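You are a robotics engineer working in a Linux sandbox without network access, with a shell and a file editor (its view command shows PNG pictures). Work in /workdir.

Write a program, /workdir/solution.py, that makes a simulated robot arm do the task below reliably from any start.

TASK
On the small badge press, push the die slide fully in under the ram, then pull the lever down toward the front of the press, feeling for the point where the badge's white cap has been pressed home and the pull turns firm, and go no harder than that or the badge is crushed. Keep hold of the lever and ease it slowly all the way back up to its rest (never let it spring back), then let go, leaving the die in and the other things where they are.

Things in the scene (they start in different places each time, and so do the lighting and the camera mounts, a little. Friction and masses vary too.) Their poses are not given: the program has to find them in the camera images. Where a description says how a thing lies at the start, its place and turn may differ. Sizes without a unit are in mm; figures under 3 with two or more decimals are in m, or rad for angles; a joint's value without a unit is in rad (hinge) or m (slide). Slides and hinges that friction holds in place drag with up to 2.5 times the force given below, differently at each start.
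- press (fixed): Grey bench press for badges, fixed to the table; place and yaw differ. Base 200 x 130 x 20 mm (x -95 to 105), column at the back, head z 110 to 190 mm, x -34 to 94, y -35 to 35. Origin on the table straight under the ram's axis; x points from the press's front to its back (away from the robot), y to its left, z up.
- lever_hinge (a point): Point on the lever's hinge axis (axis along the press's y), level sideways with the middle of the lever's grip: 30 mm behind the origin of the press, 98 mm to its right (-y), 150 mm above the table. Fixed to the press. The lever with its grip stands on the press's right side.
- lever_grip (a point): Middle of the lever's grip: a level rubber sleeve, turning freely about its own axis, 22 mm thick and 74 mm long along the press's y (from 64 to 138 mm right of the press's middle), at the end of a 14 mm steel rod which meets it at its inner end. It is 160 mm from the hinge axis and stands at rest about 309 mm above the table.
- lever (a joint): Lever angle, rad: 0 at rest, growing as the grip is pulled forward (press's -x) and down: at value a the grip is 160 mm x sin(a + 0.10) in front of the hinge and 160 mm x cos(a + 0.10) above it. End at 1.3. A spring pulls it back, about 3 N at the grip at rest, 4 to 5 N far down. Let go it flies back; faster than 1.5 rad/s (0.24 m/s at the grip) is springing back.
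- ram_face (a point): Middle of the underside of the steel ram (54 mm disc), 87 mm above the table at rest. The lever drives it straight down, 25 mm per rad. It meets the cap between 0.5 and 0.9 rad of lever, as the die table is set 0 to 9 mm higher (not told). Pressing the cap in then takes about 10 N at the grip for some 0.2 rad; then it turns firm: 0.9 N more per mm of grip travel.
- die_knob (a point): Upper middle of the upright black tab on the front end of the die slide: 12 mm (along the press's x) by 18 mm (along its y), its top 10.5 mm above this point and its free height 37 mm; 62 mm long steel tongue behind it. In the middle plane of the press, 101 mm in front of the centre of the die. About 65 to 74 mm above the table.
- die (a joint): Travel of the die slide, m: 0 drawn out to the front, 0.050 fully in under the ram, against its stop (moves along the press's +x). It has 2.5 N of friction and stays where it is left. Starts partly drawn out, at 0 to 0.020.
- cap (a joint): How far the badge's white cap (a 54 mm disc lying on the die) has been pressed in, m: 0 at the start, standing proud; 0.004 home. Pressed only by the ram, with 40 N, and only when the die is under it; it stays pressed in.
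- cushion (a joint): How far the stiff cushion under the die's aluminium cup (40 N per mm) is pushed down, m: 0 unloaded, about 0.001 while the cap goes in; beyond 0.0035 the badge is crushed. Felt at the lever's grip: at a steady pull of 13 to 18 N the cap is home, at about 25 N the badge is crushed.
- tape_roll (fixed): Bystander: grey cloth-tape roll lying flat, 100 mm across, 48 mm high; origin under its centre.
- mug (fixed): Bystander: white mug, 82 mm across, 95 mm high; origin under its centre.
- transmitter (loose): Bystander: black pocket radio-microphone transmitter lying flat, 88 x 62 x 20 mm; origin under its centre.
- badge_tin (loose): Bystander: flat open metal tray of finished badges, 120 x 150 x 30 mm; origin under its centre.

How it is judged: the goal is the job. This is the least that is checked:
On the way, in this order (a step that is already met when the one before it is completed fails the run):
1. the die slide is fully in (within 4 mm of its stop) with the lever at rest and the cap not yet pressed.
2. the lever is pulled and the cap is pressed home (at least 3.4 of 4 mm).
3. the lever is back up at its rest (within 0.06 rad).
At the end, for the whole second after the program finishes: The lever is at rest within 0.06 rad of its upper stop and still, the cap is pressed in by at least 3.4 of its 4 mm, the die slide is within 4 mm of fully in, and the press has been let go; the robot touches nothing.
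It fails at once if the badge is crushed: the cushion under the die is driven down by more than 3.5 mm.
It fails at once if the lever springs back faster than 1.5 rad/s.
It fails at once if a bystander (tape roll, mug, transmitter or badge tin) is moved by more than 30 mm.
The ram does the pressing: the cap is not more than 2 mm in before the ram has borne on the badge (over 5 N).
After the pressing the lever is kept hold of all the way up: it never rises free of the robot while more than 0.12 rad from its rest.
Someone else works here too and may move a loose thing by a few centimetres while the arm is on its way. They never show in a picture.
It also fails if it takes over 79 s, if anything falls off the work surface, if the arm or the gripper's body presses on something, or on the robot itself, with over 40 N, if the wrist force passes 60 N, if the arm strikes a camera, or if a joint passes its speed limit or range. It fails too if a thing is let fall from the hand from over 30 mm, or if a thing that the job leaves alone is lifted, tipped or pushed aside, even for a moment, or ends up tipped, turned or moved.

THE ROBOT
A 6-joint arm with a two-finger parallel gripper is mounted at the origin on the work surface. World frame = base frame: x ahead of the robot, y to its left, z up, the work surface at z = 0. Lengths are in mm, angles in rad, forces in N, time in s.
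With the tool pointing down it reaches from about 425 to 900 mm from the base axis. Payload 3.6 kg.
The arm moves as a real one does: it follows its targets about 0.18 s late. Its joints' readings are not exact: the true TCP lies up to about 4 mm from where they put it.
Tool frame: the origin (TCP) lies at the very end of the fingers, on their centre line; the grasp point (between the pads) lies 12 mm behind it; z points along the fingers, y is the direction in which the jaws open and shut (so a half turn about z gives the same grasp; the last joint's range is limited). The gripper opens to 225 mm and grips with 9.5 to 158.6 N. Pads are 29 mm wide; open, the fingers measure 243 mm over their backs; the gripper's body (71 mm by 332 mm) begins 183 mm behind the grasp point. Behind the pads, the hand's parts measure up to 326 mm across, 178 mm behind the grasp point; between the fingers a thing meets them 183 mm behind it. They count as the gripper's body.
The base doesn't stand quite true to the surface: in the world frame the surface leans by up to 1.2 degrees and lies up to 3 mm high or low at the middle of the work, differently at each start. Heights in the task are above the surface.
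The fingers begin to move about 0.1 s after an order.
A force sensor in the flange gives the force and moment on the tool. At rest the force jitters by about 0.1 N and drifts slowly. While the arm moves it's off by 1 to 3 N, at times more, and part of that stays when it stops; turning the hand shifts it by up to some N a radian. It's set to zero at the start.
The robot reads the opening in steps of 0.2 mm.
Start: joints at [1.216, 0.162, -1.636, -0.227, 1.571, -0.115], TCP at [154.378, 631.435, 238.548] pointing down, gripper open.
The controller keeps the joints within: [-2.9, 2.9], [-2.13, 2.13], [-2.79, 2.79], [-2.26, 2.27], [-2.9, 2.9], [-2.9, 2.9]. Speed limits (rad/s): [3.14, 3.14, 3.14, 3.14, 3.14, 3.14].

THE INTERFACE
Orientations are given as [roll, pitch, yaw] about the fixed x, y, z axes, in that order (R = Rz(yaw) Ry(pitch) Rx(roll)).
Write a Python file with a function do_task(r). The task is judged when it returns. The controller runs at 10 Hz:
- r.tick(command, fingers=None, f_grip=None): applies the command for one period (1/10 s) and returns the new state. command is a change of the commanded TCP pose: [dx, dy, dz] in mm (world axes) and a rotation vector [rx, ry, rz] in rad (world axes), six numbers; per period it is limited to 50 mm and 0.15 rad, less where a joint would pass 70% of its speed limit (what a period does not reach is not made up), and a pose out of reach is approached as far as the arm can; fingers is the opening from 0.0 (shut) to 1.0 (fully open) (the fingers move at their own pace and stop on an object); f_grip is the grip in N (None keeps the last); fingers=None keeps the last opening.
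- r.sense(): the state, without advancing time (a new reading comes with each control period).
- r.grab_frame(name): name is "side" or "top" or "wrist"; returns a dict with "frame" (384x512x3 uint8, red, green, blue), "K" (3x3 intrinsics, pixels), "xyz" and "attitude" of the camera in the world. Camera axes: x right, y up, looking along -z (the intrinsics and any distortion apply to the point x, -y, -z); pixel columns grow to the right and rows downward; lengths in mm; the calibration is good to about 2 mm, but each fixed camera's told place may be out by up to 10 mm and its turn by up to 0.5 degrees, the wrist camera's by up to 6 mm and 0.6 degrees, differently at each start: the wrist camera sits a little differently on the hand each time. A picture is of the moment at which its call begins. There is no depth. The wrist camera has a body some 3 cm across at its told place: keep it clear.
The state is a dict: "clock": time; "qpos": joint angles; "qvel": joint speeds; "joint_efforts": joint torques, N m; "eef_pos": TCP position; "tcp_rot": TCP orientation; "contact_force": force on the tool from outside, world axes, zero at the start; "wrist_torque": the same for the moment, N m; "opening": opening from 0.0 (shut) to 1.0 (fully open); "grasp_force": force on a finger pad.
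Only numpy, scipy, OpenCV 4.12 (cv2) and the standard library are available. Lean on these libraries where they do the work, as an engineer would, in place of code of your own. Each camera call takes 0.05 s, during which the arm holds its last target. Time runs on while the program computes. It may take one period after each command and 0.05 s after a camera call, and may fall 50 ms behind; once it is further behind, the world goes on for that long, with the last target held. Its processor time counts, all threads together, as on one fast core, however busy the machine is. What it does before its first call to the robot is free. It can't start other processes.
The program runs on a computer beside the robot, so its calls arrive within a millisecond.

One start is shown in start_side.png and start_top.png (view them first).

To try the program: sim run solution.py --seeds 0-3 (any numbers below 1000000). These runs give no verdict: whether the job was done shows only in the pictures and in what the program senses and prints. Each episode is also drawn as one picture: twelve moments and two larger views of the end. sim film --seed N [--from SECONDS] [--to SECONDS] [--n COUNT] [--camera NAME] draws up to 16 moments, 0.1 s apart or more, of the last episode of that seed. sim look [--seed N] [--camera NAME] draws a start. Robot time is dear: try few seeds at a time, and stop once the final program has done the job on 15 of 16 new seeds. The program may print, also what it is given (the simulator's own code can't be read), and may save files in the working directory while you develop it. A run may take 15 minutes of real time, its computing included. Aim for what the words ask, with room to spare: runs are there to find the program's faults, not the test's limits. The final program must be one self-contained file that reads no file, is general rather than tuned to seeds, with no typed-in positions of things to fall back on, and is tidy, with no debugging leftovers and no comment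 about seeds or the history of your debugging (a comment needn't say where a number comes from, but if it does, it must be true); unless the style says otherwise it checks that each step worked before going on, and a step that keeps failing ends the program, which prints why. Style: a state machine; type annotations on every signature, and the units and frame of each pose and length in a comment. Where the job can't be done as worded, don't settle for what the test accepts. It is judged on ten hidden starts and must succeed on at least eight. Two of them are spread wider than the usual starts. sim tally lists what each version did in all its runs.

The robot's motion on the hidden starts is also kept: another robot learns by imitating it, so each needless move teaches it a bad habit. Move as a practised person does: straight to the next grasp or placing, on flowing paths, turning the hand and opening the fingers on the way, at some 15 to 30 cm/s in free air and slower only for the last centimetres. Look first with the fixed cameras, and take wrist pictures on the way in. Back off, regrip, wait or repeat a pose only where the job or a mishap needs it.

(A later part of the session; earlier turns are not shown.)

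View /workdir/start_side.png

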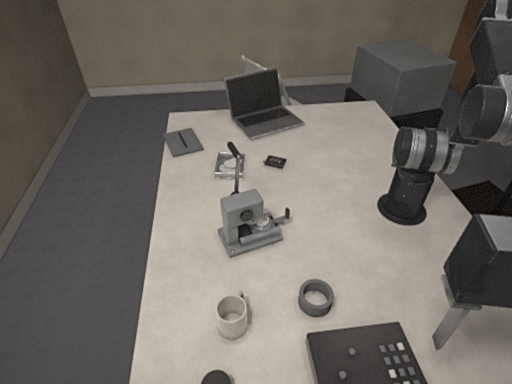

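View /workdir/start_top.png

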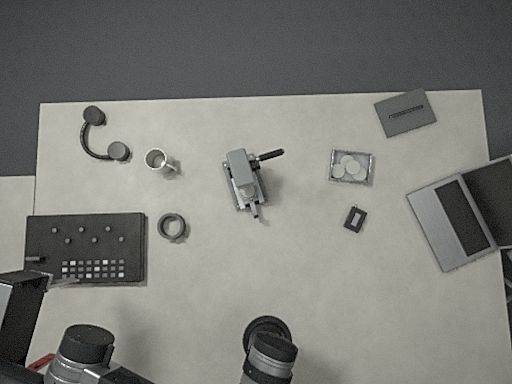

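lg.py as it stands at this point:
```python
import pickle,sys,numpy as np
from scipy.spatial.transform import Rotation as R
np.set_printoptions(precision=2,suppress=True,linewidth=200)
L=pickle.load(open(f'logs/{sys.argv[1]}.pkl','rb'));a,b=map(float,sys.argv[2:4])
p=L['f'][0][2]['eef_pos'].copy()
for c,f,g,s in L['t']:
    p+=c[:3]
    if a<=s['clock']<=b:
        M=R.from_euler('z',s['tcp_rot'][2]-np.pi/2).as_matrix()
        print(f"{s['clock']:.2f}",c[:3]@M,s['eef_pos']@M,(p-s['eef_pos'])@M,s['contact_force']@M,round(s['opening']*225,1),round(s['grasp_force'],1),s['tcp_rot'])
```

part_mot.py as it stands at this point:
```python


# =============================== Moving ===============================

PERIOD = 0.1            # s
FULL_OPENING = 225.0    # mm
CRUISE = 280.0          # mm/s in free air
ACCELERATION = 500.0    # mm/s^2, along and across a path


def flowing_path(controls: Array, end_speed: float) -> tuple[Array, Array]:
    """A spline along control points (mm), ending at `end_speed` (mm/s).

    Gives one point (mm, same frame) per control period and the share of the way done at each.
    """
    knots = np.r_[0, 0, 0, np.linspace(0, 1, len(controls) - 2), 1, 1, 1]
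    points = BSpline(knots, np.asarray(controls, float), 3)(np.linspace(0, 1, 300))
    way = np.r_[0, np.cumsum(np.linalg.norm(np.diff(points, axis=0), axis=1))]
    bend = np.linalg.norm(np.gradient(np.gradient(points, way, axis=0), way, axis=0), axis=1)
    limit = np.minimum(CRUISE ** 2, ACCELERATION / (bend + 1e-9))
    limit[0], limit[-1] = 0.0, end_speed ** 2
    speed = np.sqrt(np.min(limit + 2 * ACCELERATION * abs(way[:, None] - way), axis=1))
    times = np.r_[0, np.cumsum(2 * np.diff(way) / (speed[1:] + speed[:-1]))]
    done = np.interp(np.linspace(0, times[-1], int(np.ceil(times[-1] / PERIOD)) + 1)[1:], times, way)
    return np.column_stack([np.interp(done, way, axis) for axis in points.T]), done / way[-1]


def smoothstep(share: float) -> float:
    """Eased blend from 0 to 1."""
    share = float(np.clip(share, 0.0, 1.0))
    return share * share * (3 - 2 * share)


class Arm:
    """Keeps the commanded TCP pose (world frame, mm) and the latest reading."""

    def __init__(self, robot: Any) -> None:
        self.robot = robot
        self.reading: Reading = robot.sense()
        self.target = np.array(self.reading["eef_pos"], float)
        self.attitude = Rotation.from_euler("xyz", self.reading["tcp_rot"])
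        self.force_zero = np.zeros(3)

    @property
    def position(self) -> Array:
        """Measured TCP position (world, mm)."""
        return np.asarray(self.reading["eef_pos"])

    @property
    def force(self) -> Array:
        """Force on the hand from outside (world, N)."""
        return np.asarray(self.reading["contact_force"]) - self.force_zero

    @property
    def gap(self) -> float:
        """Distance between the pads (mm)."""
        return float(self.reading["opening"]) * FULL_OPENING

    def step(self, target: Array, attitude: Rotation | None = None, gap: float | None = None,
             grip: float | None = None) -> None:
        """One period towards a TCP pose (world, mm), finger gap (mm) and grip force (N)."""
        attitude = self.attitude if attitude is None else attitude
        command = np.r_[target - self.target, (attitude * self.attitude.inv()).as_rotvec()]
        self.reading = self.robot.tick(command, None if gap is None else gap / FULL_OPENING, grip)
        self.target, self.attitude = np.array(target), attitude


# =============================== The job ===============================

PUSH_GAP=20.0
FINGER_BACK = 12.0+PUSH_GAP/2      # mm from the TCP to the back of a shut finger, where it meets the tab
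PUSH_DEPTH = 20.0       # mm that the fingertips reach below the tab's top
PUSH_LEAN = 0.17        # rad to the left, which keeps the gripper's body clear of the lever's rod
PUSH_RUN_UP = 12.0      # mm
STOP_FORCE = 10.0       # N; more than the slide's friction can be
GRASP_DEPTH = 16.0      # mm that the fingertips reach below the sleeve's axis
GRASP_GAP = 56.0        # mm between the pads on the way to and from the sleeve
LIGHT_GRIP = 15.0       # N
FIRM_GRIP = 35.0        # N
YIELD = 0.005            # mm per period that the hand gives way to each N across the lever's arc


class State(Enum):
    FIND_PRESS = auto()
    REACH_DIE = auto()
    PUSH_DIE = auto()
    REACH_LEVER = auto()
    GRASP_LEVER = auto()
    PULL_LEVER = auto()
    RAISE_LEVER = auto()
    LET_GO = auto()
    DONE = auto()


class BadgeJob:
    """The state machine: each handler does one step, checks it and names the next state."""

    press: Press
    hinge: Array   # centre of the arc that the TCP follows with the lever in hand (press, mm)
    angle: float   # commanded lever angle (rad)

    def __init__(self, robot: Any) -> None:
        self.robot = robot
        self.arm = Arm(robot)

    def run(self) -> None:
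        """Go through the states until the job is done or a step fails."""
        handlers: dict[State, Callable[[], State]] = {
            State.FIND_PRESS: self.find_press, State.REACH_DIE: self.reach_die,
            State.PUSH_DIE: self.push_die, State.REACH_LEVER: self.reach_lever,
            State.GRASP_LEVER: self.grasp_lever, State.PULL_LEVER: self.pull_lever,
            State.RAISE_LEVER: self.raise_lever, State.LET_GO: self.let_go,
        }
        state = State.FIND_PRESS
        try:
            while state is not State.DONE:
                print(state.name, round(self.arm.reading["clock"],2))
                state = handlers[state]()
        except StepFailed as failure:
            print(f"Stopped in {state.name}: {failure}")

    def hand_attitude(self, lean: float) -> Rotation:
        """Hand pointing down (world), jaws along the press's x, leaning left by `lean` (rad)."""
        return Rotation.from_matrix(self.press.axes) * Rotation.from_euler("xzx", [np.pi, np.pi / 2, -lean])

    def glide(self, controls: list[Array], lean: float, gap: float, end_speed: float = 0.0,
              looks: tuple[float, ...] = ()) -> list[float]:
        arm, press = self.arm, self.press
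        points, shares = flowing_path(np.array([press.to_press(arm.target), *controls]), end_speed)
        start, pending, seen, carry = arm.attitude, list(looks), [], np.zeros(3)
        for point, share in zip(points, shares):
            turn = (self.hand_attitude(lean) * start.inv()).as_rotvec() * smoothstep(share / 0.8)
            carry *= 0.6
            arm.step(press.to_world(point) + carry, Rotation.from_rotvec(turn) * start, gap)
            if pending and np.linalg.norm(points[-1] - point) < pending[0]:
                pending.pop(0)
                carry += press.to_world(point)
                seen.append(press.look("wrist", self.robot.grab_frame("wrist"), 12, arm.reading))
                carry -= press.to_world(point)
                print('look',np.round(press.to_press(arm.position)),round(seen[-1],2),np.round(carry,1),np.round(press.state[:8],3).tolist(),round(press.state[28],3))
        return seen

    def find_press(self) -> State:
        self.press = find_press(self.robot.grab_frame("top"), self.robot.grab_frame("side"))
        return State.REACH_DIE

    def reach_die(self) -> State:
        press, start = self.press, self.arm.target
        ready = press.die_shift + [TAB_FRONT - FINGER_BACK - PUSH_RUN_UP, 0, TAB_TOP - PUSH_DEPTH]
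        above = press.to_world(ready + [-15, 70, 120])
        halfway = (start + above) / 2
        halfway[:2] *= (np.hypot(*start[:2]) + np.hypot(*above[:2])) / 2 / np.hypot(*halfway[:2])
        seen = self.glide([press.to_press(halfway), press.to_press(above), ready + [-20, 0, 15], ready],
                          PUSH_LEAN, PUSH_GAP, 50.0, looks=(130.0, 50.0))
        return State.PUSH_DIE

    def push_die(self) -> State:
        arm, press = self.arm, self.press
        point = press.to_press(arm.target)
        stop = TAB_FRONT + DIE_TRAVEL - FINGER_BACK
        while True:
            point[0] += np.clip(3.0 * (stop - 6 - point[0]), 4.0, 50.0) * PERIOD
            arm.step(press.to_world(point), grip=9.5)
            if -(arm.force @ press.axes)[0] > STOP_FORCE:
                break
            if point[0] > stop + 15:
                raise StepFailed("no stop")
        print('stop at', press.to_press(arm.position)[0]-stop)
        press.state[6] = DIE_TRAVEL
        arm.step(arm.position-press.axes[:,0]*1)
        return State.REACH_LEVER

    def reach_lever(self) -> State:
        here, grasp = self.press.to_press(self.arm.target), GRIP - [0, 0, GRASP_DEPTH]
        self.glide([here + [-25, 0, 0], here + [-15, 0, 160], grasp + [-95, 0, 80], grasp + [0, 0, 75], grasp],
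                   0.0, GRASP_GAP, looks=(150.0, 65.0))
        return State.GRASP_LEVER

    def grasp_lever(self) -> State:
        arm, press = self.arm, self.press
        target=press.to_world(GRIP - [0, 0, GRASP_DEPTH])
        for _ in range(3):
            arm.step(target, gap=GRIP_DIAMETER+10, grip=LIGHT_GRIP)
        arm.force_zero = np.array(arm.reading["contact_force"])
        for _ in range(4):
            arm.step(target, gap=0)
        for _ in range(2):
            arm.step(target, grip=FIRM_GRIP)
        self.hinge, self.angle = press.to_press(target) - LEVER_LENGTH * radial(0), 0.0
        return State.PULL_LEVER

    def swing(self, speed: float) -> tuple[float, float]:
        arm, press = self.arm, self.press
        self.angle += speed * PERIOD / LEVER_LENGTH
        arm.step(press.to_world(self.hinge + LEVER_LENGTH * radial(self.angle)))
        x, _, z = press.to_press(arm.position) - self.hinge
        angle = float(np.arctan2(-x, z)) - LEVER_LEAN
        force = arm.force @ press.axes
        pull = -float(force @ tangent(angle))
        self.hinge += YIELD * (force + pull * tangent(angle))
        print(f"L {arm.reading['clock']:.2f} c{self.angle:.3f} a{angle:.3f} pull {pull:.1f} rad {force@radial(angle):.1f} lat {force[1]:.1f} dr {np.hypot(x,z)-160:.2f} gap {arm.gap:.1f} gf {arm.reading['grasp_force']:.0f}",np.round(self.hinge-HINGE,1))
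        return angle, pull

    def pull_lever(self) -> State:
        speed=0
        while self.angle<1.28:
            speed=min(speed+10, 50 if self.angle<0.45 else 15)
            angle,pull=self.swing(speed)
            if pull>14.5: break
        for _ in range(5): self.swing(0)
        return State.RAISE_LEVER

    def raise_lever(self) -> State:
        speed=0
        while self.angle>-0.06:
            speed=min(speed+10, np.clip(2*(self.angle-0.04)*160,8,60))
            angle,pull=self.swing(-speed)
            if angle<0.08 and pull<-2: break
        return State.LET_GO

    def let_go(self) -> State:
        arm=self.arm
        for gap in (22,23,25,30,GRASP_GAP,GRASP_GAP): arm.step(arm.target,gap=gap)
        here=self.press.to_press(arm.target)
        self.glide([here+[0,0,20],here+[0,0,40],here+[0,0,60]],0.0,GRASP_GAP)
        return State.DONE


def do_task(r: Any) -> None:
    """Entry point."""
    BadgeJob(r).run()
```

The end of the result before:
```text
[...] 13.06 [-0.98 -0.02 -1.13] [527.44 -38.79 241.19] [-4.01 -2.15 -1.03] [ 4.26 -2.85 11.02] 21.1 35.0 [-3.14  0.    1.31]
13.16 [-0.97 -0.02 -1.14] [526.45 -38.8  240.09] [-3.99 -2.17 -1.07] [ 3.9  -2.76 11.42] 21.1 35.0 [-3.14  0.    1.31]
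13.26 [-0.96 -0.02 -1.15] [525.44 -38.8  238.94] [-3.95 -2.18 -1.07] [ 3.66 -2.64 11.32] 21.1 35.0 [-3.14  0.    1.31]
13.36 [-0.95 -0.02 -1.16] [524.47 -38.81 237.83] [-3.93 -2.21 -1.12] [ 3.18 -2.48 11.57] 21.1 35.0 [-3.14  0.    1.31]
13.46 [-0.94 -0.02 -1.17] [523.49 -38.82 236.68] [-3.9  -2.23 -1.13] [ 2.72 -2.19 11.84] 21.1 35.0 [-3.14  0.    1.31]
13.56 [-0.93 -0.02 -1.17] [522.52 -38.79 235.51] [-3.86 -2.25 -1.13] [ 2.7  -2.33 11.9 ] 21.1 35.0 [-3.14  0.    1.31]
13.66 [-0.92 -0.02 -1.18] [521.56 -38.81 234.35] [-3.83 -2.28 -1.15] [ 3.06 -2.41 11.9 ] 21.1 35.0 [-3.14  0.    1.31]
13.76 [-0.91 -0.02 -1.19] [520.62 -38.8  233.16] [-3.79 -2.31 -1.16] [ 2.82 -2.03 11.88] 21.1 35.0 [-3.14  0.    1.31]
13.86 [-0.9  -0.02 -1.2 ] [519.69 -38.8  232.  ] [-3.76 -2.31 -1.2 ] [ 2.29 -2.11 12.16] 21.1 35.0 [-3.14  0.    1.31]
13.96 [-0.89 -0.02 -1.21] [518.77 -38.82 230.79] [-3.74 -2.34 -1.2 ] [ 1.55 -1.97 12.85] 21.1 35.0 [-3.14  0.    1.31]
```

```bash
cd /workdir; python3 lg.py 4116 19.8 23 | cut -c1-130; python3 - <<'E'
s=open('part_mot.py').read()
s=s[:s.index("# =============================== The job")]+'''# =============================== The job ===============================

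LIGHT_GRIP = 9.5        # N; a finger gives way to a side load of twice the grip
HOLDING_GRIP = 25.0     # N
FINGER_THICKNESS = 11.0  # mm from pad to back, where the finger meets the tab
PUSH_GAP = 20.0         # mm between the pads while pushing, room for a finger to give way
PUSH_DEPTH = 20.0       # mm that the fingertips reach below the tab's top
PUSH_LEAN = 0.17        # rad to the left, which keeps the gripper's body clear of the lever's rod
PUSH_RUN_UP = 14.0      # mm
STOP_FORCE = 12.0       # N, well above the slide's friction
STOP_TOLERANCE = 9.0    # mm between the felt and the seen place of the die's stop
GRASP_GAP = 56.0        # mm between the pads on the way to and from the sleeve
GRASP_OFFSET = np.array([-2.0, 0.0, -16.0])  # TCP from the sleeve's middle (press frame, mm)
YIELD = 0.01            # mm per period that the hand gives way to each N across the lever's arc
SWING_ACCELERATION = 100.0  # mm/s^2 at the grip
CAP_STROKE = 0.16       # rad of lever while the cap goes in
CAP_PULL = 4.0          # N above the spring's pull: the ram is bearing on the cap
FIRM_RISE = 2.5         # N above the cap's steady pull: it has turned firm
MAX_PULL = 19.0         # N
MAX_ANGLE = 1.25        # rad


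class State(Enum):
    FIND_PRESS = auto()
    REACH_DIE = auto()
    PUSH_DIE = auto()
    REACH_LEVER = auto()
    GRASP_LEVER = auto()
    PULL_LEVER = auto()
    RAISE_LEVER = auto()
    LET_GO = auto()
    DONE = auto()


class Lever:
    """The lever in the hand: moves the TCP on its arc, giving way to forces across the arc."""

    def __init__(self, arm: Arm, press: Press) -> None:
        self.arm, self.press = arm, press
        self.hinge = press.to_press(arm.target) - LEVER_LENGTH * radial(0.0)  # press frame, mm
        self.goal = 0.0    # commanded angle, rad
        self.speed = 0.0   # commanded speed of the grip, mm/s, positive downward
        self.angle = 0.0   # measured angle, rad
        self.pull = 0.0    # measured pull along the arc, N

    def swing(self, speed: float, grip: float = HOLDING_GRIP) -> None:
        """One period towards a grip speed (mm/s, positive downward) with a grip force (N)."""
        arm, press, change = self.arm, self.press, SWING_ACCELERATION * PERIOD
        self.speed += float(np.clip(speed - self.speed, -change, change))
        self.goal += self.speed * PERIOD / LEVER_LENGTH
        arm.step(press.to_world(self.hinge + LEVER_LENGTH * radial(self.goal)), grip=grip)
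        x, _, z = press.to_press(arm.position) - self.hinge
        self.angle = float(np.arctan2(-x, z)) - LEVER_LEAN
        force = arm.force @ press.axes
        self.pull = -float(force @ tangent(self.angle))
        self.hinge += YIELD * (force + self.pull * tangent(self.angle))
        print(f"L {arm.reading['clock']:.2f} v{self.speed:.0f} c{self.goal:.3f} a{self.angle:.3f} pull {self.pull:.1f} rad {force@radial(self.angle):.1f} lat {force[1]:.1f} dr {np.hypot(x,z)-160:.2f} gap {arm.gap:.1f}",np.round(self.hinge-HINGE,1))  #DBG


class BadgeJob:
    """The state machine: each handler does one step, checks it and names the next state."""

    press: Press
    lever: Lever

    def __init__(self, robot: Any) -> None:
        self.robot = robot
        self.arm = Arm(robot)
        self.problem = ""  # a failed pressing, reported once the lever is safely back

    def run(self) -> None:
        """Go through the states until the job is done or a step fails."""
        handlers: dict[State, Callable[[], State]] = {
            State.FIND_PRESS: self.find_press, State.REACH_DIE: self.reach_die,
            State.PUSH_DIE: self.push_die, State.REACH_LEVER: self.reach_lever,
            State.GRASP_LEVER: self.grasp_lever, State.PULL_LEVER: self.pull_lever,
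            State.RAISE_LEVER: self.raise_lever, State.LET_GO: self.let_go,
        }
        state = State.FIND_PRESS
        try:
            while state is not State.DONE:
                print(state.name, round(self.arm.reading["clock"],2))  #DBG
                state = handlers[state]()
        except StepFailed as failure:
            print(f"Stopped in {state.name}: {failure}")
        else:
            print(f"Not done: {self.problem}" if self.problem else "Badge pressed, lever at rest.")

    def hand_attitude(self, lean: float) -> Rotation:
        """Hand pointing down (world), jaws along the press's x, leaning left by `lean` (rad)."""
        in_press = Rotation.from_euler("xzx", [np.pi, np.pi / 2, -lean])
        return Rotation.from_matrix(self.press.axes) * in_press

    def glide(self, controls: list[Array], lean: float, gap: float, end_speed: float = 0.0,
              looks: tuple[float, ...] = ()) -> bool:
        """Follow a spline (press frame, mm), taking up a lean (rad) and a gap (mm) on the way.

        Wrist pictures, at the distances `looks` (mm) from its end, correct the rest of the path.
        Tells whether any of them showed the press.
        """
        arm, press = self.arm, self.press
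        points, shares = flowing_path(np.array([press.to_press(arm.target), *controls]), end_speed)
        start, pending, seen = arm.attitude, list(looks), False
        carry = np.zeros(3)  # part of a correction not yet taken up (world, mm)
        for point, share in zip(points, shares):
            turn = (self.hand_attitude(lean) * start.inv()).as_rotvec() * smoothstep(share / 0.8)
            carry *= 0.6
            arm.step(press.to_world(point) + carry, Rotation.from_rotvec(turn) * start,
                     gap if share > 0.2 else None)
            if pending and np.linalg.norm(points[-1] - point) < pending[0]:
                pending.pop(0)
                carry += press.to_world(point)
                found = press.look("wrist", self.robot.grab_frame("wrist"), 12, arm.reading)
                carry -= press.to_world(point)
                seen |= found >= MIN_OUTLINE
                print('look',np.round(press.to_press(arm.position)),round(found,2),np.round(carry,1),np.round(press.state[:8],3).tolist())  #DBG
        return seen

    def find_press(self) -> State:
        self.press = find_press(self.robot.grab_frame("top"), self.robot.grab_frame("side"))
        return State.REACH_DIE

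    def reach_die(self) -> State:
        press, start = self.press, self.arm.target
        ready = press.die_shift + [TAB_FRONT - FINGER_THICKNESS - PUSH_GAP / 2 - PUSH_RUN_UP, 0,
                                   TAB_TOP - PUSH_DEPTH]
        above = press.to_world(ready + [-10, 70, 120])
        halfway = (start + above) / 2
        halfway[:2] *= (np.hypot(*start[:2]) + np.hypot(*above[:2])) / 2 / np.hypot(*halfway[:2])
        controls = [press.to_press(halfway), press.to_press(above), ready + [-15, 0, 10], ready]
        if not self.glide(controls, PUSH_LEAN, PUSH_GAP, 40.0, looks=(130.0, 60.0)):
            raise StepFailed("the wrist camera does not see the press where it should be")
        return State.PUSH_DIE

    def push_die(self) -> State:
        arm, press = self.arm, self.press
        point = press.to_press(arm.target)
        stop = TAB_FRONT + DIE_TRAVEL

        def short_of_stop() -> float:
            return stop - (press.to_press(arm.position)[0] + arm.gap / 2 + FINGER_THICKNESS)

        while True:
            point[0] += np.clip(3.0 * short_of_stop() - 20, 15.0, 45.0) * PERIOD
            arm.step(press.to_world(point), grip=LIGHT_GRIP)
            resistance = -(arm.force @ press.axes)[0]
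            print(f"P {short_of_stop():.1f} {arm.gap:.1f}",np.round(arm.force @ press.axes,1))  #DBG
            if resistance > STOP_FORCE and short_of_stop() < STOP_TOLERANCE:
                break
            if short_of_stop() < -STOP_TOLERANCE or arm.gap < PUSH_GAP / 2:
                raise StepFailed("no stop")
        print('stop at', short_of_stop())  #DBG
        press.state[6] = DIE_TRAVEL
        arm.step(arm.position)
        return State.REACH_LEVER

    def reach_lever(self) -> State:
        here, grasp = self.press.to_press(self.arm.target), GRIP + GRASP_OFFSET
        self.glide([here + [-25, 0, 0], here + [-15, 0, 160], grasp + [-95, 0, 80], grasp + [0, 0, 75], grasp],
                   0.0, GRASP_GAP, looks=(150.0, 65.0))
        return State.GRASP_LEVER

    def grasp_lever(self) -> State:
        arm, press = self.arm, self.press
        target = press.to_world(GRIP + GRASP_OFFSET)
        for _ in range(3):
            arm.step(target, gap=0, grip=LIGHT_GRIP)
        arm.force_zero = np.array(arm.reading["contact_force"])
        for _ in range(3):
            arm.step(target)
            print(f"G {arm.gap:.1f}",np.round(arm.force @ press.axes,1), np.round(arm.force_zero,1))  #DBG
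        self.lever = Lever(arm, press)
        return State.PULL_LEVER

    def pull_lever(self) -> State:
        lever = self.lever
        while lever.goal < MAX_ANGLE:
            lever.swing(70 if lever.goal < 0.42 else 30 if lever.pull<8 else 15)
            if lever.pull > 14: break
        for _ in range(4): lever.swing(0)
        return State.RAISE_LEVER

    def raise_lever(self) -> State:
        lever = self.lever
        turn = lever.goal
        while lever.goal > -0.12:
            speed = np.clip(min(2.5 * lever.goal * LEVER_LENGTH, 12+2*(turn-lever.goal)*LEVER_LENGTH), 12, 60)
            lever.swing(-speed, LIGHT_GRIP if lever.angle < 0.25 else HOLDING_GRIP)
            if lever.angle < 0.08 and lever.pull < -2: break
        return State.LET_GO

    def let_go(self) -> State:
        arm = self.arm
        here = arm.position
        for gap in (23, 26, 32, GRASP_GAP): arm.step(here, gap=gap)
        here = self.press.to_press(arm.target)
        self.glide([here + [0, 0, 20], here + [0, 0, 40], here + [0, 0, 60]], 0.0, GRASP_GAP)
        return State.DONE


def do_task(r: Any) -> None:
    """Entry point."""
    BadgeJob(r).run()
'''
open('part_mot.py','w').write(s)
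E
cat part_vis.py part_mot.py logwrap.py > dev.py; sim run dev.py --seeds 0;python3 lg.py 4116 5.2 6.8;python3 lg.py 4116 18 30
```

```text
19.86 [ 0.81  0.02 -0.01] [629.24 -40.47 292.95] [ 2.16 -1.91  1.68] [  3.63   3.44 -16.57] 21.1 35.0 [-3.13 -0.    1.31]
19.96 [ 0.81  0.02 -0.01] [630.09 -40.48 293.02] [ 2.11 -1.9   1.6 ] [  3.41   3.71 -16.24] 21.1 35.0 [-3.13 -0.    1.31]
20.06 [ 0.81  0.02 -0.01] [630.32 -40.55 292.97] [ 2.69 -1.79  1.64] [ -6.9    6.07 -13.47] 21.1 35.0 [-3.13 -0.    1.31]
20.16 [0. 0. 0.] [630.47 -40.66 292.88] [ 2.54 -1.73  1.73] [-15.2    7.12  -8.7 ] 21.1 35.0 [-3.13 -0.    1.31]
20.26 [0. 0. 0.] [630.97 -40.64 293.55] [ 2.05 -1.54  1.06] [-22.67   7.87  -0.38] 22.2 11.5 [-3.13 -0.    1.31]
20.36 [0. 0. 0.] [631.32 -40.65 294.09] [ 1.69 -1.55  0.52] [-18.71   7.56  -0.79] 23.0 9.1 [-3.13 -0.    1.31]
20.46 [0. 0. 0.] [631.94 -40.71 294.91] [ 1.08 -1.52 -0.3 ] [-8.29  7.45 -0.35] 24.9 4.2 [-3.14 -0.    1.31]
20.56 [0. 0. 0.] [632.39 -41.79 295.77] [ 0.63 -0.42 -1.16] [0.18 0.25 0.28] 29.2 0.0 [-3.14  0.    1.31]
20.66 [0. 0. 0.] [632.5  -41.82 295.91] [ 0.52 -0.38 -1.3 ] [-1.08  0.32  0.49] 38.2 0.0 [-3.14  0.    1.31]
20.76 [0.01 0.01 2.45] [632.59 -41.83 295.48] [ 0.44 -0.37  1.58] [ 0.15  0.58 -1.52] 51.0 0.0 [-3.14  0.    1.31]
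20.86 [0.03 0.02 7.35] [634.18 -42.12 297.61] [-1.12 -0.05  6.79] [ 0.86 -0.24 -0.89] 55.4 0.0 [-3.14  0.    1.31]
20.96 [ 0.06  0.03 12.24] [634.59 -42.22 302.31] [-1.47  0.07 14.34] [ 0.35  0.   -1.29] 56.0 0.0 [-3.14  0.    1.31]
21.06 [ 0.08  0.04 15.92] [634.   -42.1  310.44] [-0.8  -0.   22.13] [-0.13 -0.45 -1.88] 56.0 0.0 [-3.14  0.    1.31]
21.16 [ 0.06  0.03 12.24] [634.2  -42.12 323.1 ] [-0.94  0.06 21.71] [ 0.45  0.07 -0.26] 56.0 0.0 [-3.14  0.    1.31]
21.26 [0.03 0.02 7.35] [634.47 -42.17 336.64] [-1.18  0.14 15.52] [-0.14  0.21  1.17] 56.0 0.0 [-3.14  0.    1.31]
21.36 [0.01 0.01 2.45] [634.52 -42.18 346.67] [-1.22  0.14  7.94] [0.09 0.24 2.04] 56.0 0.0 [-3.14  0.    1.31]
seed 0: ran (20.08 s, 0.18 s of it while the program computed)
  peaks (forces smoothed over 0.04 s; joint_speed as a share of its limit): {'wrist_N': 33.73, 'joint_speed': 0.29}
  printed:
    FIND_PRESS 0.0
    REACH_DIE 0.0
    look [-225.  117.  148.] 0.7 [3.2 1.2 0.1] [612.764, -99.406, -1.009, 0.0, 0.002, -0.265, 9.095, 2.782]
    look [-206.   67.  126.] 0.79 [ 2.4  0.1 -0.2] [611.774, -98.847, -0.447, -0.003, 0.001, -0.262, 9.471, 3.076]
    PUSH_DIE 3.78
    P 57.3 20.1 [-0.1 -0.9 -2.1]
    P 54.2 20.1 [ 0.3 -0.3 -0.3]
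    P 54.0 20.1 [-1.4 -0.6 -3.1]
    P 49.1 20.1 [-0.1 -0.7 -1.7]
    P 43.0 20.1 [-0.  -0.2 -1.5]
    P 38.1 19.9 [-7.6 -0.4  3.7]
    P 33.5 19.9 [-6.7 -0.2  3.2]
    P 29.0 19.9 [-6.4 -0.2  3.2]
    P 24.5 19.9 [-6.9 -0.9  3.2]
    P 19.9 19.9 [-6.8 -0.4  1.6]
    P 15.4 19.9 [-6.4 -0.2  0.8]
    P 11.1 19.9 [-6.   0.2 -0.7]
    P 7.7 19.9 [-6.   0.  -1.9]
    P 5.2 19.9 [-6.2 -0.2 -2.7]
    P 3.3 19.9 [-6.  -0.1 -3.4]
    P 1.7 19.9 [-6.2  0.3 -3.8]
    P 0.7 19.3 [-19.7   0.    8.8]
    stop at 0.6802064522518521
    REACH_LEVER 5.58
    look [-130.  -22.  217.] 0.71 [-0.1  1.3 -0. ] [611.969, -99.221, -0.35, 0.0, 0.002, -0.261, 49.711, 3.086]
    look [-24. -97. 357.] 0.78 [-1.7  1.9  0.6] [612.242, -100.144, -0.754, 0.002, 0.006, -0.26, 49.602, 2.905]
    GRASP_LEVER 8.18
    G 22.8 [-22.   -0.5   2.3] [-0.  -0.1  0.2]
    G 21.6 [-17.   -2.5   2.9] [-0.  -0.1  0.2]
    G 21.6 [-16.8  -2.3   2.9] [-0.  -0.1  0.2]
    PULL_LEVER 8.78
    L 8.88 v10 c0.006 a0.004 pull -18.3 rad 5.9 lat -2.7 dr 0.27 gap 21.2 [ -2.   -0.  -15.9]
    L 8.98 v20 c0.019 a0.005 pull -11.9 rad 16.8 lat -5.1 dr 0.01 gap 21.2 [ -2.   -0.1 -15.8]
    L 9.08 v30 c0.038 a0.004 pull -14.0 rad 31.6 lat -6.8 dr -0.42 gap 21.2 [ -2.1  -0.1 -15.5]
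    L 9.18 v40 c0.062 a0.008 pull 3.3 rad 19.0 lat -8.6 dr -0.48 gap 21.2 [ -2.1  -0.2 -15.3]
    L 9.28 v50 c0.094 a0.026 pull 3.2 rad 19.5 lat -12.4 dr -0.65 gap 21.2 [ -2.1  -0.4 -15.1]
    L 9.38 v60 c0.131 a0.053 pull 3.2 rad 18.8 lat -12.0 dr -0.84 gap 21.2 [ -2.1  -0.5 -14.9]
    L 9.48 v70 c0.175 a0.087 pull 3.4 rad 18.9 lat -11.9 dr -1.00 gap 21.2 [ -2.2  -0.6 -14.7]
    L 9.58 v70 c0.219 a0.126 pull 3.2 rad 18.9 lat -11.0 dr -1.17 gap 21.2 [ -2.2  -0.7 -14.5]
    L 9.68 v70 c0.263 a0.169 pull 3.6 rad 18.8 lat -10.4 dr -1.34 gap 21.2 [ -2.3  -0.8 -14.3]
    L 9.78 v70 c0.306 a0.213 pull 3.1 rad 18.7 lat -9.5 dr -1.48 gap 21.2 [ -2.3  -0.9 -14.2]
    L 9.88 v70 c0.350 a0.258 pull 3.1 rad 18.6 lat -9.1 dr -1.63 gap 21.2 [ -2.4  -1.  -14. ]
    L 9.98 v70 c0.394 a0.303 pull 2.8 rad 18.5 lat -7.7 dr -1.78 gap 21.2 [ -2.5  -1.1 -13.8]
    L 10.08 v70 c0.438 a0.348 pull 3.6 rad 18.4 lat -6.6 dr -1.93 gap 21.2 [ -2.5  -1.1 -13.7]
    L 10.18 v60 c0.475 a0.393 pull 3.3 rad 17.8 lat -6.4 dr -2.04 gap 21.2 [ -2.6  -1.2 -13.5]
    L 10.28 v50 c0.506 a0.436 pull 3.5 rad 16.9 lat -6.4 dr -2.16 gap 21.2 [ -2.7  -1.3 -13.4]
    L 10.38 v40 c0.531 a0.473 pull 3.2 rad 15.7 lat -5.9 dr -2.26 gap 21.2 [ -2.8  -1.3 -13.2]
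    L 10.48 v30 c0.550 a0.505 pull 3.9 rad 13.7 lat -5.2 dr -2.35 gap 21.2 [ -2.9  -1.4 -13.1]
    L 10.58 v30 c0.569 a0.531 pull 4.0 rad 12.0 lat -5.0 dr -2.40 gap 21.2 [ -2.9  -1.4 -13. ]
    L 10.68 v30 c0.588 a0.553 pull 4.6 rad 10.2 lat -4.4 dr -2.47 gap 21.2 [ -3.   -1.5 -12.9]
    L 10.78 v30 c0.606 a0.574 pull 3.9 rad 8.7 lat -4.5 dr -2.50 gap 21.2 [ -3.1  -1.5 -12.9]
    L 10.88 v30 c0.625 a0.594 pull 4.3 rad 7.2 lat -3.5 dr -2.53 gap 21.2 [ -3.1  -1.5 -12.8]
    L 10.98 v30 c0.644 a0.614 pull 4.4 rad 4.8 lat -3.1 dr -2.55 gap 21.2 [ -3.1  -1.6 -12.8]
    L 11.08 v30 c0.663 a0.633 pull 3.9 rad 3.4 lat -3.1 dr -2.53 gap 21.2 [ -3.2  -1.6 -12.7]
    L 11.18 v30 c0.681 a0.653 pull 3.7 rad 2.6 lat -2.2 dr -2.51 gap 21.2 [ -3.2  -1.6 -12.7]
    L 11.28 v30 c0.700 a0.672 pull 3.9 rad -2.4 lat -2.6 dr -2.41 gap 21.2 [ -3.2  -1.7 -12.7]
    L 11.38 v30 c0.719 a0.689 pull 5.4 rad -12.1 lat -3.3 dr -2.17 gap 21.2 [ -3.1  -1.7 -12.8]
    L 11.48 v30 c0.738 a0.704 pull 7.2 rad -13.2 lat -2.7 dr -2.05 gap 21.2 [ -3.   -1.7 -12.9]
    L 11.58 v30 c0.756 a0.719 pull 9.6 rad -11.4 lat -2.3 dr -1.93 gap 21.2 [ -2.9  -1.7 -13. ]
    L 11.68 v20 c0.769 a0.734 pull 11.1 rad -8.6 lat -2.0 dr -1.85 gap 21.2 [ -2.8  -1.8 -13.1]
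    L 11.78 v15 c0.778 a0.749 pull 10.9 rad -6.8 lat -1.8 dr -1.78 gap 21.2 [ -2.8  -1.8 -13.1]
    L 11.88 v15 c0.788 a0.761 pull 10.5 rad -4.2 lat -1.7 dr -1.74 gap 21.2 [ -2.7  -1.8 -13.1]
    L 11.98 v15 c0.797 a0.771 pull 11.1 rad -2.4 lat -1.2 dr -1.72 gap 21.2 [ -2.7  -1.8 -13.1]
    L 12.08 v15 c0.806 a0.781 pull 10.9 rad -0.7 lat -1.1 dr -1.70 gap 21.2 [ -2.7  -1.8 -13.1]
    L 12.18 v15 c0.816 a0.791 pull 10.9 rad 0.4 lat -0.7 dr -1.70 gap 21.2 [ -2.7  -1.8 -13.1]
    L 12.28 v15 c0.825 a0.800 pull 10.7 rad 1.3 lat -0.6 dr -1.70 gap 21.2 [ -2.7  -1.8 -13.1]
    L 12.38 v15 c0.834 a0.810 pull 10.8 rad 2.2 lat -0.2 dr -1.70 gap 21.2 [ -2.8  -1.8 -13.1]
    L 12.48 v15 c0.844 a0.819 pull 11.2 rad 2.2 lat -0.2 dr -1.71 gap 21.2 [ -2.8  -1.8 -13.1]
    L 12.58 v15 c0.853 a0.829 pull 11.1 rad 2.0 lat -0.0 dr -1.73 gap 21.2 [ -2.8  -1.8 -13.1]
    L 12.68 v15 c0.863 a0.838 pull 10.9 rad 2.1 lat -0.3 dr -1.73 gap 21.2 [ -2.8  -1.8 -13.1]
    L 12.78 v15 c0.872 a0.847 pull 11.2 rad 2.5 lat 0.0 dr -1.73 gap 21.2 [ -2.8  -1.8 -13.1]
    L 12.88 v15 c0.881 a0.857 pull 11.3 rad 2.4 lat 0.1 dr -1.73 gap 21.2 [ -2.8  -1.8 -13.1]
    L 12.98 v15 c0.891 a0.866 pull 11.4 rad 2.4 lat -0.2 dr -1.74 gap 21.2 [ -2.9  -1.8 -13. ]
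    L 13.08 v15 c0.900 a0.876 pull 11.7 rad 2.2 lat 0.3 dr -1.74 gap 21.2 [ -2.9  -1.8 -13. ]
    L 13.18 v15 c0.909 a0.885 pull 11.2 rad 2.4 lat 0.4 dr -1.74 gap 21.2 [ -2.9  -1.8 -13. ]
    L 13.28 v15 c0.919 a0.894 pull 11.9 rad 2.8 lat -0.0 dr -1.76 gap 21.2 [ -2.9  -1.8 -13. ]
    L 13.38 v15 c0.928 a0.902 pull 12.8 rad 3.5 lat 0.8 dr -1.80 gap 21.2 [ -3.   -1.8 -13. ]
    L 13.48 v15 c0.938 a0.910 pull 13.6 rad 4.9 lat 1.3 dr -1.84 gap 21.2 [ -3.   -1.8 -13. ]
    L 13.58 v15 c0.947 a0.918 pull 14.9 rad 5.2 lat 1.5 dr -1.90 gap 21.2 [ -3.   -1.8 -12.9]
    L 13.68 v5 c0.950 a0.926 pull 15.7 rad 5.5 lat 1.0 dr -1.94 gap 21.2 [ -3.1  -1.8 -12.9]
    L 13.78 v0 c0.950 a0.931 pull 16.3 rad 5.4 lat 1.4 dr -1.99 gap 21.2 [ -3.1  -1.8 -12.9]
    L 13.88 v0 c0.950 a0.933 pull 16.4 rad 4.5 lat 1.3 dr -2.03 gap 21.2 [ -3.2  -1.8 -12.9]
    L 13.98 v0 c0.950 a0.933 pull 16.8 rad 4.0 lat 1.4 dr -2.07 gap 21.2 [ -3.2  -1.7 -12.8]
    RAISE_LEVER 13.98
    L 14.08 v-10 c0.944 a0.933 pull 16.6 rad 3.7 lat 0.8 dr -2.10 gap 21.2 [ -3.2  -1.7 -12.8]
    L 14.18 v-14 c0.935 a0.933 pull 16.7 rad 3.5 lat 0.8 dr -2.13 gap 21.2 [ -3.3  -1.7 -12.8]
    L 14.28 v-17 c0.925 a0.933 pull 16.4 rad 3.7 lat 0.8 dr -2.17 gap 21.2 [ -3.3  -1.7 -12.8]
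    L 14.38 v-20 c0.912 a0.932 pull 15.0 rad 2.4 lat 0.8 dr -2.20 gap 21.2 [ -3.3  -1.7 -12.8]
    L 14.48 v-24 c0.897 a0.919 pull 13.9 rad -5.8 lat 0.4 dr -2.11 gap 21.2 [ -3.3  -1.7 -12.8]
    L 14.58 v-29 c0.879 a0.901 pull 10.7 rad -19.7 lat 0.0 dr -1.87 gap 21.2 [ -3.1  -1.7 -12.9]
    L 14.68 v-35 c0.857 a0.879 pull 8.4 rad -31.6 lat -0.4 dr -1.50 gap 21.4 [ -2.8  -1.7 -13.1]
    L 14.78 v-42 c0.831 a0.863 pull 6.0 rad -33.3 lat 0.8 dr -1.18 gap 21.4 [ -2.6  -1.7 -13.3]
    L 14.88 v-50 c0.799 a0.846 pull 3.2 rad -30.4 lat 2.5 dr -0.92 gap 21.4 [ -2.3  -1.7 -13.4]
    L 14.98 v-60 c0.762 a0.823 pull 2.8 rad -23.5 lat 4.7 dr -0.78 gap 21.2 [ -2.1  -1.6 -13.6]
    L 15.08 v-60 c0.724 a0.792 pull 3.3 rad -16.0 lat 4.9 dr -0.73 gap 21.2 [ -2.   -1.6 -13.7]
    L 15.18 v-60 c0.687 a0.758 pull 3.5 rad -10.5 lat 4.3 dr -0.74 gap 21.2 [ -1.9  -1.5 -13.8]
    L 15.28 v-60 c0.649 a0.721 pull 3.6 rad -6.5 lat 3.5 dr -0.78 gap 21.2 [ -1.9  -1.5 -13.8]
    L 15.38 v-60 c0.612 a0.684 pull 3.3 rad -3.7 lat 2.3 dr -0.82 gap 21.2 [ -1.9  -1.5 -13.8]
    L 15.48 v-60 c0.574 a0.646 pull 3.3 rad -1.7 lat 2.5 dr -0.88 gap 21.2 [ -1.8  -1.5 -13.8]
    L 15.58 v-60 c0.537 a0.608 pull 3.4 rad -6.0 lat -0.2 dr -0.85 gap 21.2 [ -1.8  -1.5 -13.9]
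    L 15.68 v-60 c0.499 a0.569 pull 3.7 rad -6.5 lat 0.2 dr -0.85 gap 21.2 [ -1.8  -1.5 -13.9]
    L 15.78 v-60 c0.462 a0.532 pull 3.2 rad -5.2 lat 0.3 dr -0.86 gap 21.2 [ -1.7  -1.5 -14. ]
    L 15.88 v-60 c0.424 a0.494 pull 3.1 rad -4.4 lat 0.2 dr -0.88 gap 21.2 [ -1.7  -1.5 -14. ]
    L 15.98 v-60 c0.387 a0.457 pull 2.9 rad -6.0 lat 0.6 dr -0.86 gap 21.2 [ -1.7  -1.5 -14.1]
    L 16.08 v-60 c0.349 a0.420 pull 3.1 rad -5.3 lat 0.0 dr -0.89 gap 21.2 [ -1.6  -1.5 -14.1]
    L 16.18 v-60 c0.312 a0.382 pull 2.8 rad -5.9 lat 0.2 dr -0.88 gap 21.2 [ -1.6  -1.4 -14.2]
    L 16.28 v-60 c0.274 a0.345 pull 2.2 rad -6.0 lat 0.2 dr -0.87 gap 21.2 [ -1.6  -1.4 -14.2]
    L 16.38 v-60 c0.237 a0.307 pull 2.1 rad -6.9 lat 0.4 dr -0.85 gap 21.2 [ -1.6  -1.4 -14.3]
    L 16.48 v-60 c0.199 a0.270 pull 2.6 rad -7.0 lat 0.7 dr -0.83 gap 21.2 [ -1.5  -1.4 -14.3]
    L 16.58 v-60 c0.162 a0.232 pull 2.0 rad -7.8 lat 0.9 dr -0.80 gap 21.2 [ -1.5  -1.4 -14.4]
    L 16.68 v-60 c0.124 a0.194 pull 1.5 rad -9.0 lat 1.7 dr -0.67 gap 21.6 [ -1.5  -1.4 -14.5]
    L 16.78 v-50 c0.093 a0.157 pull 2.1 rad -9.3 lat 1.8 dr -0.63 gap 21.6 [ -1.5  -1.4 -14.6]
    L 16.88 v-40 c0.068 a0.123 pull 3.0 rad -9.8 lat 2.0 dr -0.59 gap 21.6 [ -1.4  -1.4 -14.7]
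    L 16.98 v-30 c0.049 a0.093 pull 2.6 rad -10.1 lat 2.4 dr -0.51 gap 21.6 [ -1.4  -1.3 -14.8]
    L 17.08 v-20 c0.037 a0.070 pull 2.4 rad -11.3 lat 2.8 dr -0.43 gap 21.6 [ -1.4  -1.3 -14.9]
    L 17.18 v-15 c0.028 a0.053 pull 1.7 rad -12.7 lat 3.0 dr -0.33 gap 21.6 [ -1.4  -1.3 -15. ]
    L 17.28 v-12 c0.020 a0.040 pull 1.9 rad -13.3 lat 3.3 dr -0.19 gap 21.6 [ -1.4  -1.3 -15.2]
    L 17.38 v-12 c0.013 a0.030 pull 2.1 rad -14.3 lat 3.2 dr -0.06 gap 21.6 [ -1.4  -1.2 -15.3]
    L 17.48 v-12 c0.005 a0.021 pull 1.7 rad -14.8 lat 3.5 dr 0.10 gap 21.6 [ -1.3  -1.2 -15.4]
    L 17.58 v-12 c-0.002 a0.013 pull 1.4 rad -14.5 lat 3.7 dr 0.23 gap 21.6 [ -1.3  -1.2 -15.6]
    L 17.68 v-12 c-0.010 a0.009 pull -13.3 rad -4.2 lat 5.0 dr 0.19 gap 21.6 [ -1.3  -1.1 -15.6]
    LET_GO 17.68
    Badge pressed, lever at rest.
    log 4116
seed 0 drawn, picture: /workdir/pics/film_17_0.png
1 run
5.28 [ 1.5 -0.  -0. ] [485.32  63.59  57.88] [ 3.67 -0.54  0.32] [-6.04 -0.07 -3.36] 19.9 3.0 [-3.14  0.17  1.31]
5.38 [ 1.5 -0.  -0. ] [487.01  63.62  57.89] [ 3.49 -0.54  0.31] [-6.2   0.32 -3.77] 19.9 3.0 [-3.14  0.17  1.31]
5.48 [ 1.5 -0.  -0. ] [488.28  63.59  57.74] [ 3.72 -0.54  0.46] [-19.7    0.06   8.85] 19.3 9.7 [-3.14  0.17  1.31]
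5.58 [-3.73  0.54 -0.46] [489.39  63.63  57.75] [-1.13 -0.03 -0.01] [-18.31  -1.06   7.61] 17.0 9.6 [-3.14  0.17  1.31]
5.68 [-2.43  0.    0.28] [489.39  63.61  57.74] [-3.55  0.    0.28] [-19.23  -0.04   8.16] 17.0 9.7 [-3.14  0.17  1.31]
5.78 [-5.85 -0.02  3.59] [489.3   63.65  57.94] [-9.32 -0.05  3.67] [-15.07  -1.18  -7.01] 17.2 8.8 [-3.14  0.17  1.31]
5.88 [-5.18 -0.2   9.69] [488.02  63.8   61.12] [-13.25  -0.09  10.18] [-0.02 -0.52 -3.27] 19.7 0.3 [3.14 0.17 1.31]
5.98 [-3.19 -0.6  15.58] [484.03  63.51  68.45] [-12.48  -0.24  18.43] [ 1.14  0.33 -1.07] 19.9 0.0 [3.14 0.17 1.31]
6.08 [-1.1  -1.27 20.73] [475.27  61.93  76.58] [-4.74 -0.47 31.03] [-2.13  1.93 -5.5 ] 20.1 0.0 [-3.14  0.17  1.31]
6.18 [ 0.95 -2.32 25.53] [472.03  60.4   92.29] [-0.56 -1.15 40.84] [-0.99 -0.03 -2.61] 20.1 0.0 [-3.14  0.17  1.31]
6.28 [ 2.7  -3.53 27.28] [472.22  58.81 113.7 ] [ 1.97 -3.23 46.71] [-1.74  0.07 -2.51] 20.1 0.0 [-3.14  0.16  1.31]
6.38 [ 3.93 -4.82 26.93] [474.15  56.23 138.42] [ 3.97 -5.44 48.92] [-0.52  0.11 -1.53] 28.4 0.0 [-3.14  0.15  1.31]
6.48 [ 4.94 -6.49 26.4 ] [477.39  52.38 164.55] [ 5.67 -8.03 49.2 ] [-1.02 -0.07 -1.07] 41.3 0.0 [-3.14  0.14  1.31]
6.58 [ 6.   -8.36 25.65] [481.65  47.08 190.89] [  7.39 -11.02  48.51] [-0.81 -0.08 -1.09] 53.1 0.0 [-3.14  0.12  1.31]
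6.68 [ 7.29 -9.97 24.72] [486.94  40.07 216.89] [  9.39 -13.94  47.23] [ 1.04  0.71 -0.28] 55.6 0.0 [-3.14  0.1   1.31]
18.08 [0. 0. 0.] [630.78 -42.47 292.71] [-0.29  0.64 -0.09] [-0.13  0.16  0.33] 30.9 0.0 [-3.13 -0.    1.31]
18.18 [ 0.02 -0.    2.45] [630.79 -42.47 292.7 ] [-0.28  0.62  2.36] [0.08 0.23 0.44] 40.2 0.0 [-3.13 -0.    1.31]
18.28 [ 0.05 -0.01  7.35] [630.8  -42.46 292.71] [-0.25  0.6   9.7 ] [-1.62  0.51 -2.91] 52.3 0.0 [-3.13 -0.    1.31]
18.38 [ 0.08 -0.02 12.24] [631.24 -42.55 297.21] [-0.62  0.68 17.45] [ 0.5   0.72 -1.07] 55.6 0.0 [-3.13 -0.    1.31]
18.48 [ 0.1  -0.03 15.92] [631.   -42.49 306.9 ] [-0.28  0.58 23.68] [-0.15 -0.28 -1.98] 56.0 0.0 [-3.13 -0.    1.31]
18.58 [ 0.08 -0.02 12.24] [631.4  -42.58 320.11] [-0.61  0.63 22.71] [-0.14  0.26  0.1 ] 56.0 0.0 [-3.14 -0.    1.31]
18.68 [ 0.05 -0.01  7.35] [631.65 -42.62 333.48] [-0.81  0.67 16.69] [-0.43  0.23  0.66] 56.0 0.0 [-3.14 -0.    1.31]
18.78 [ 0.02 -0.    2.45] [631.64 -42.61 344.28] [-0.78  0.65  8.33] [0.02 0.46 1.91] 56.0 0.0 [-3.14 -0.    1.31]
```

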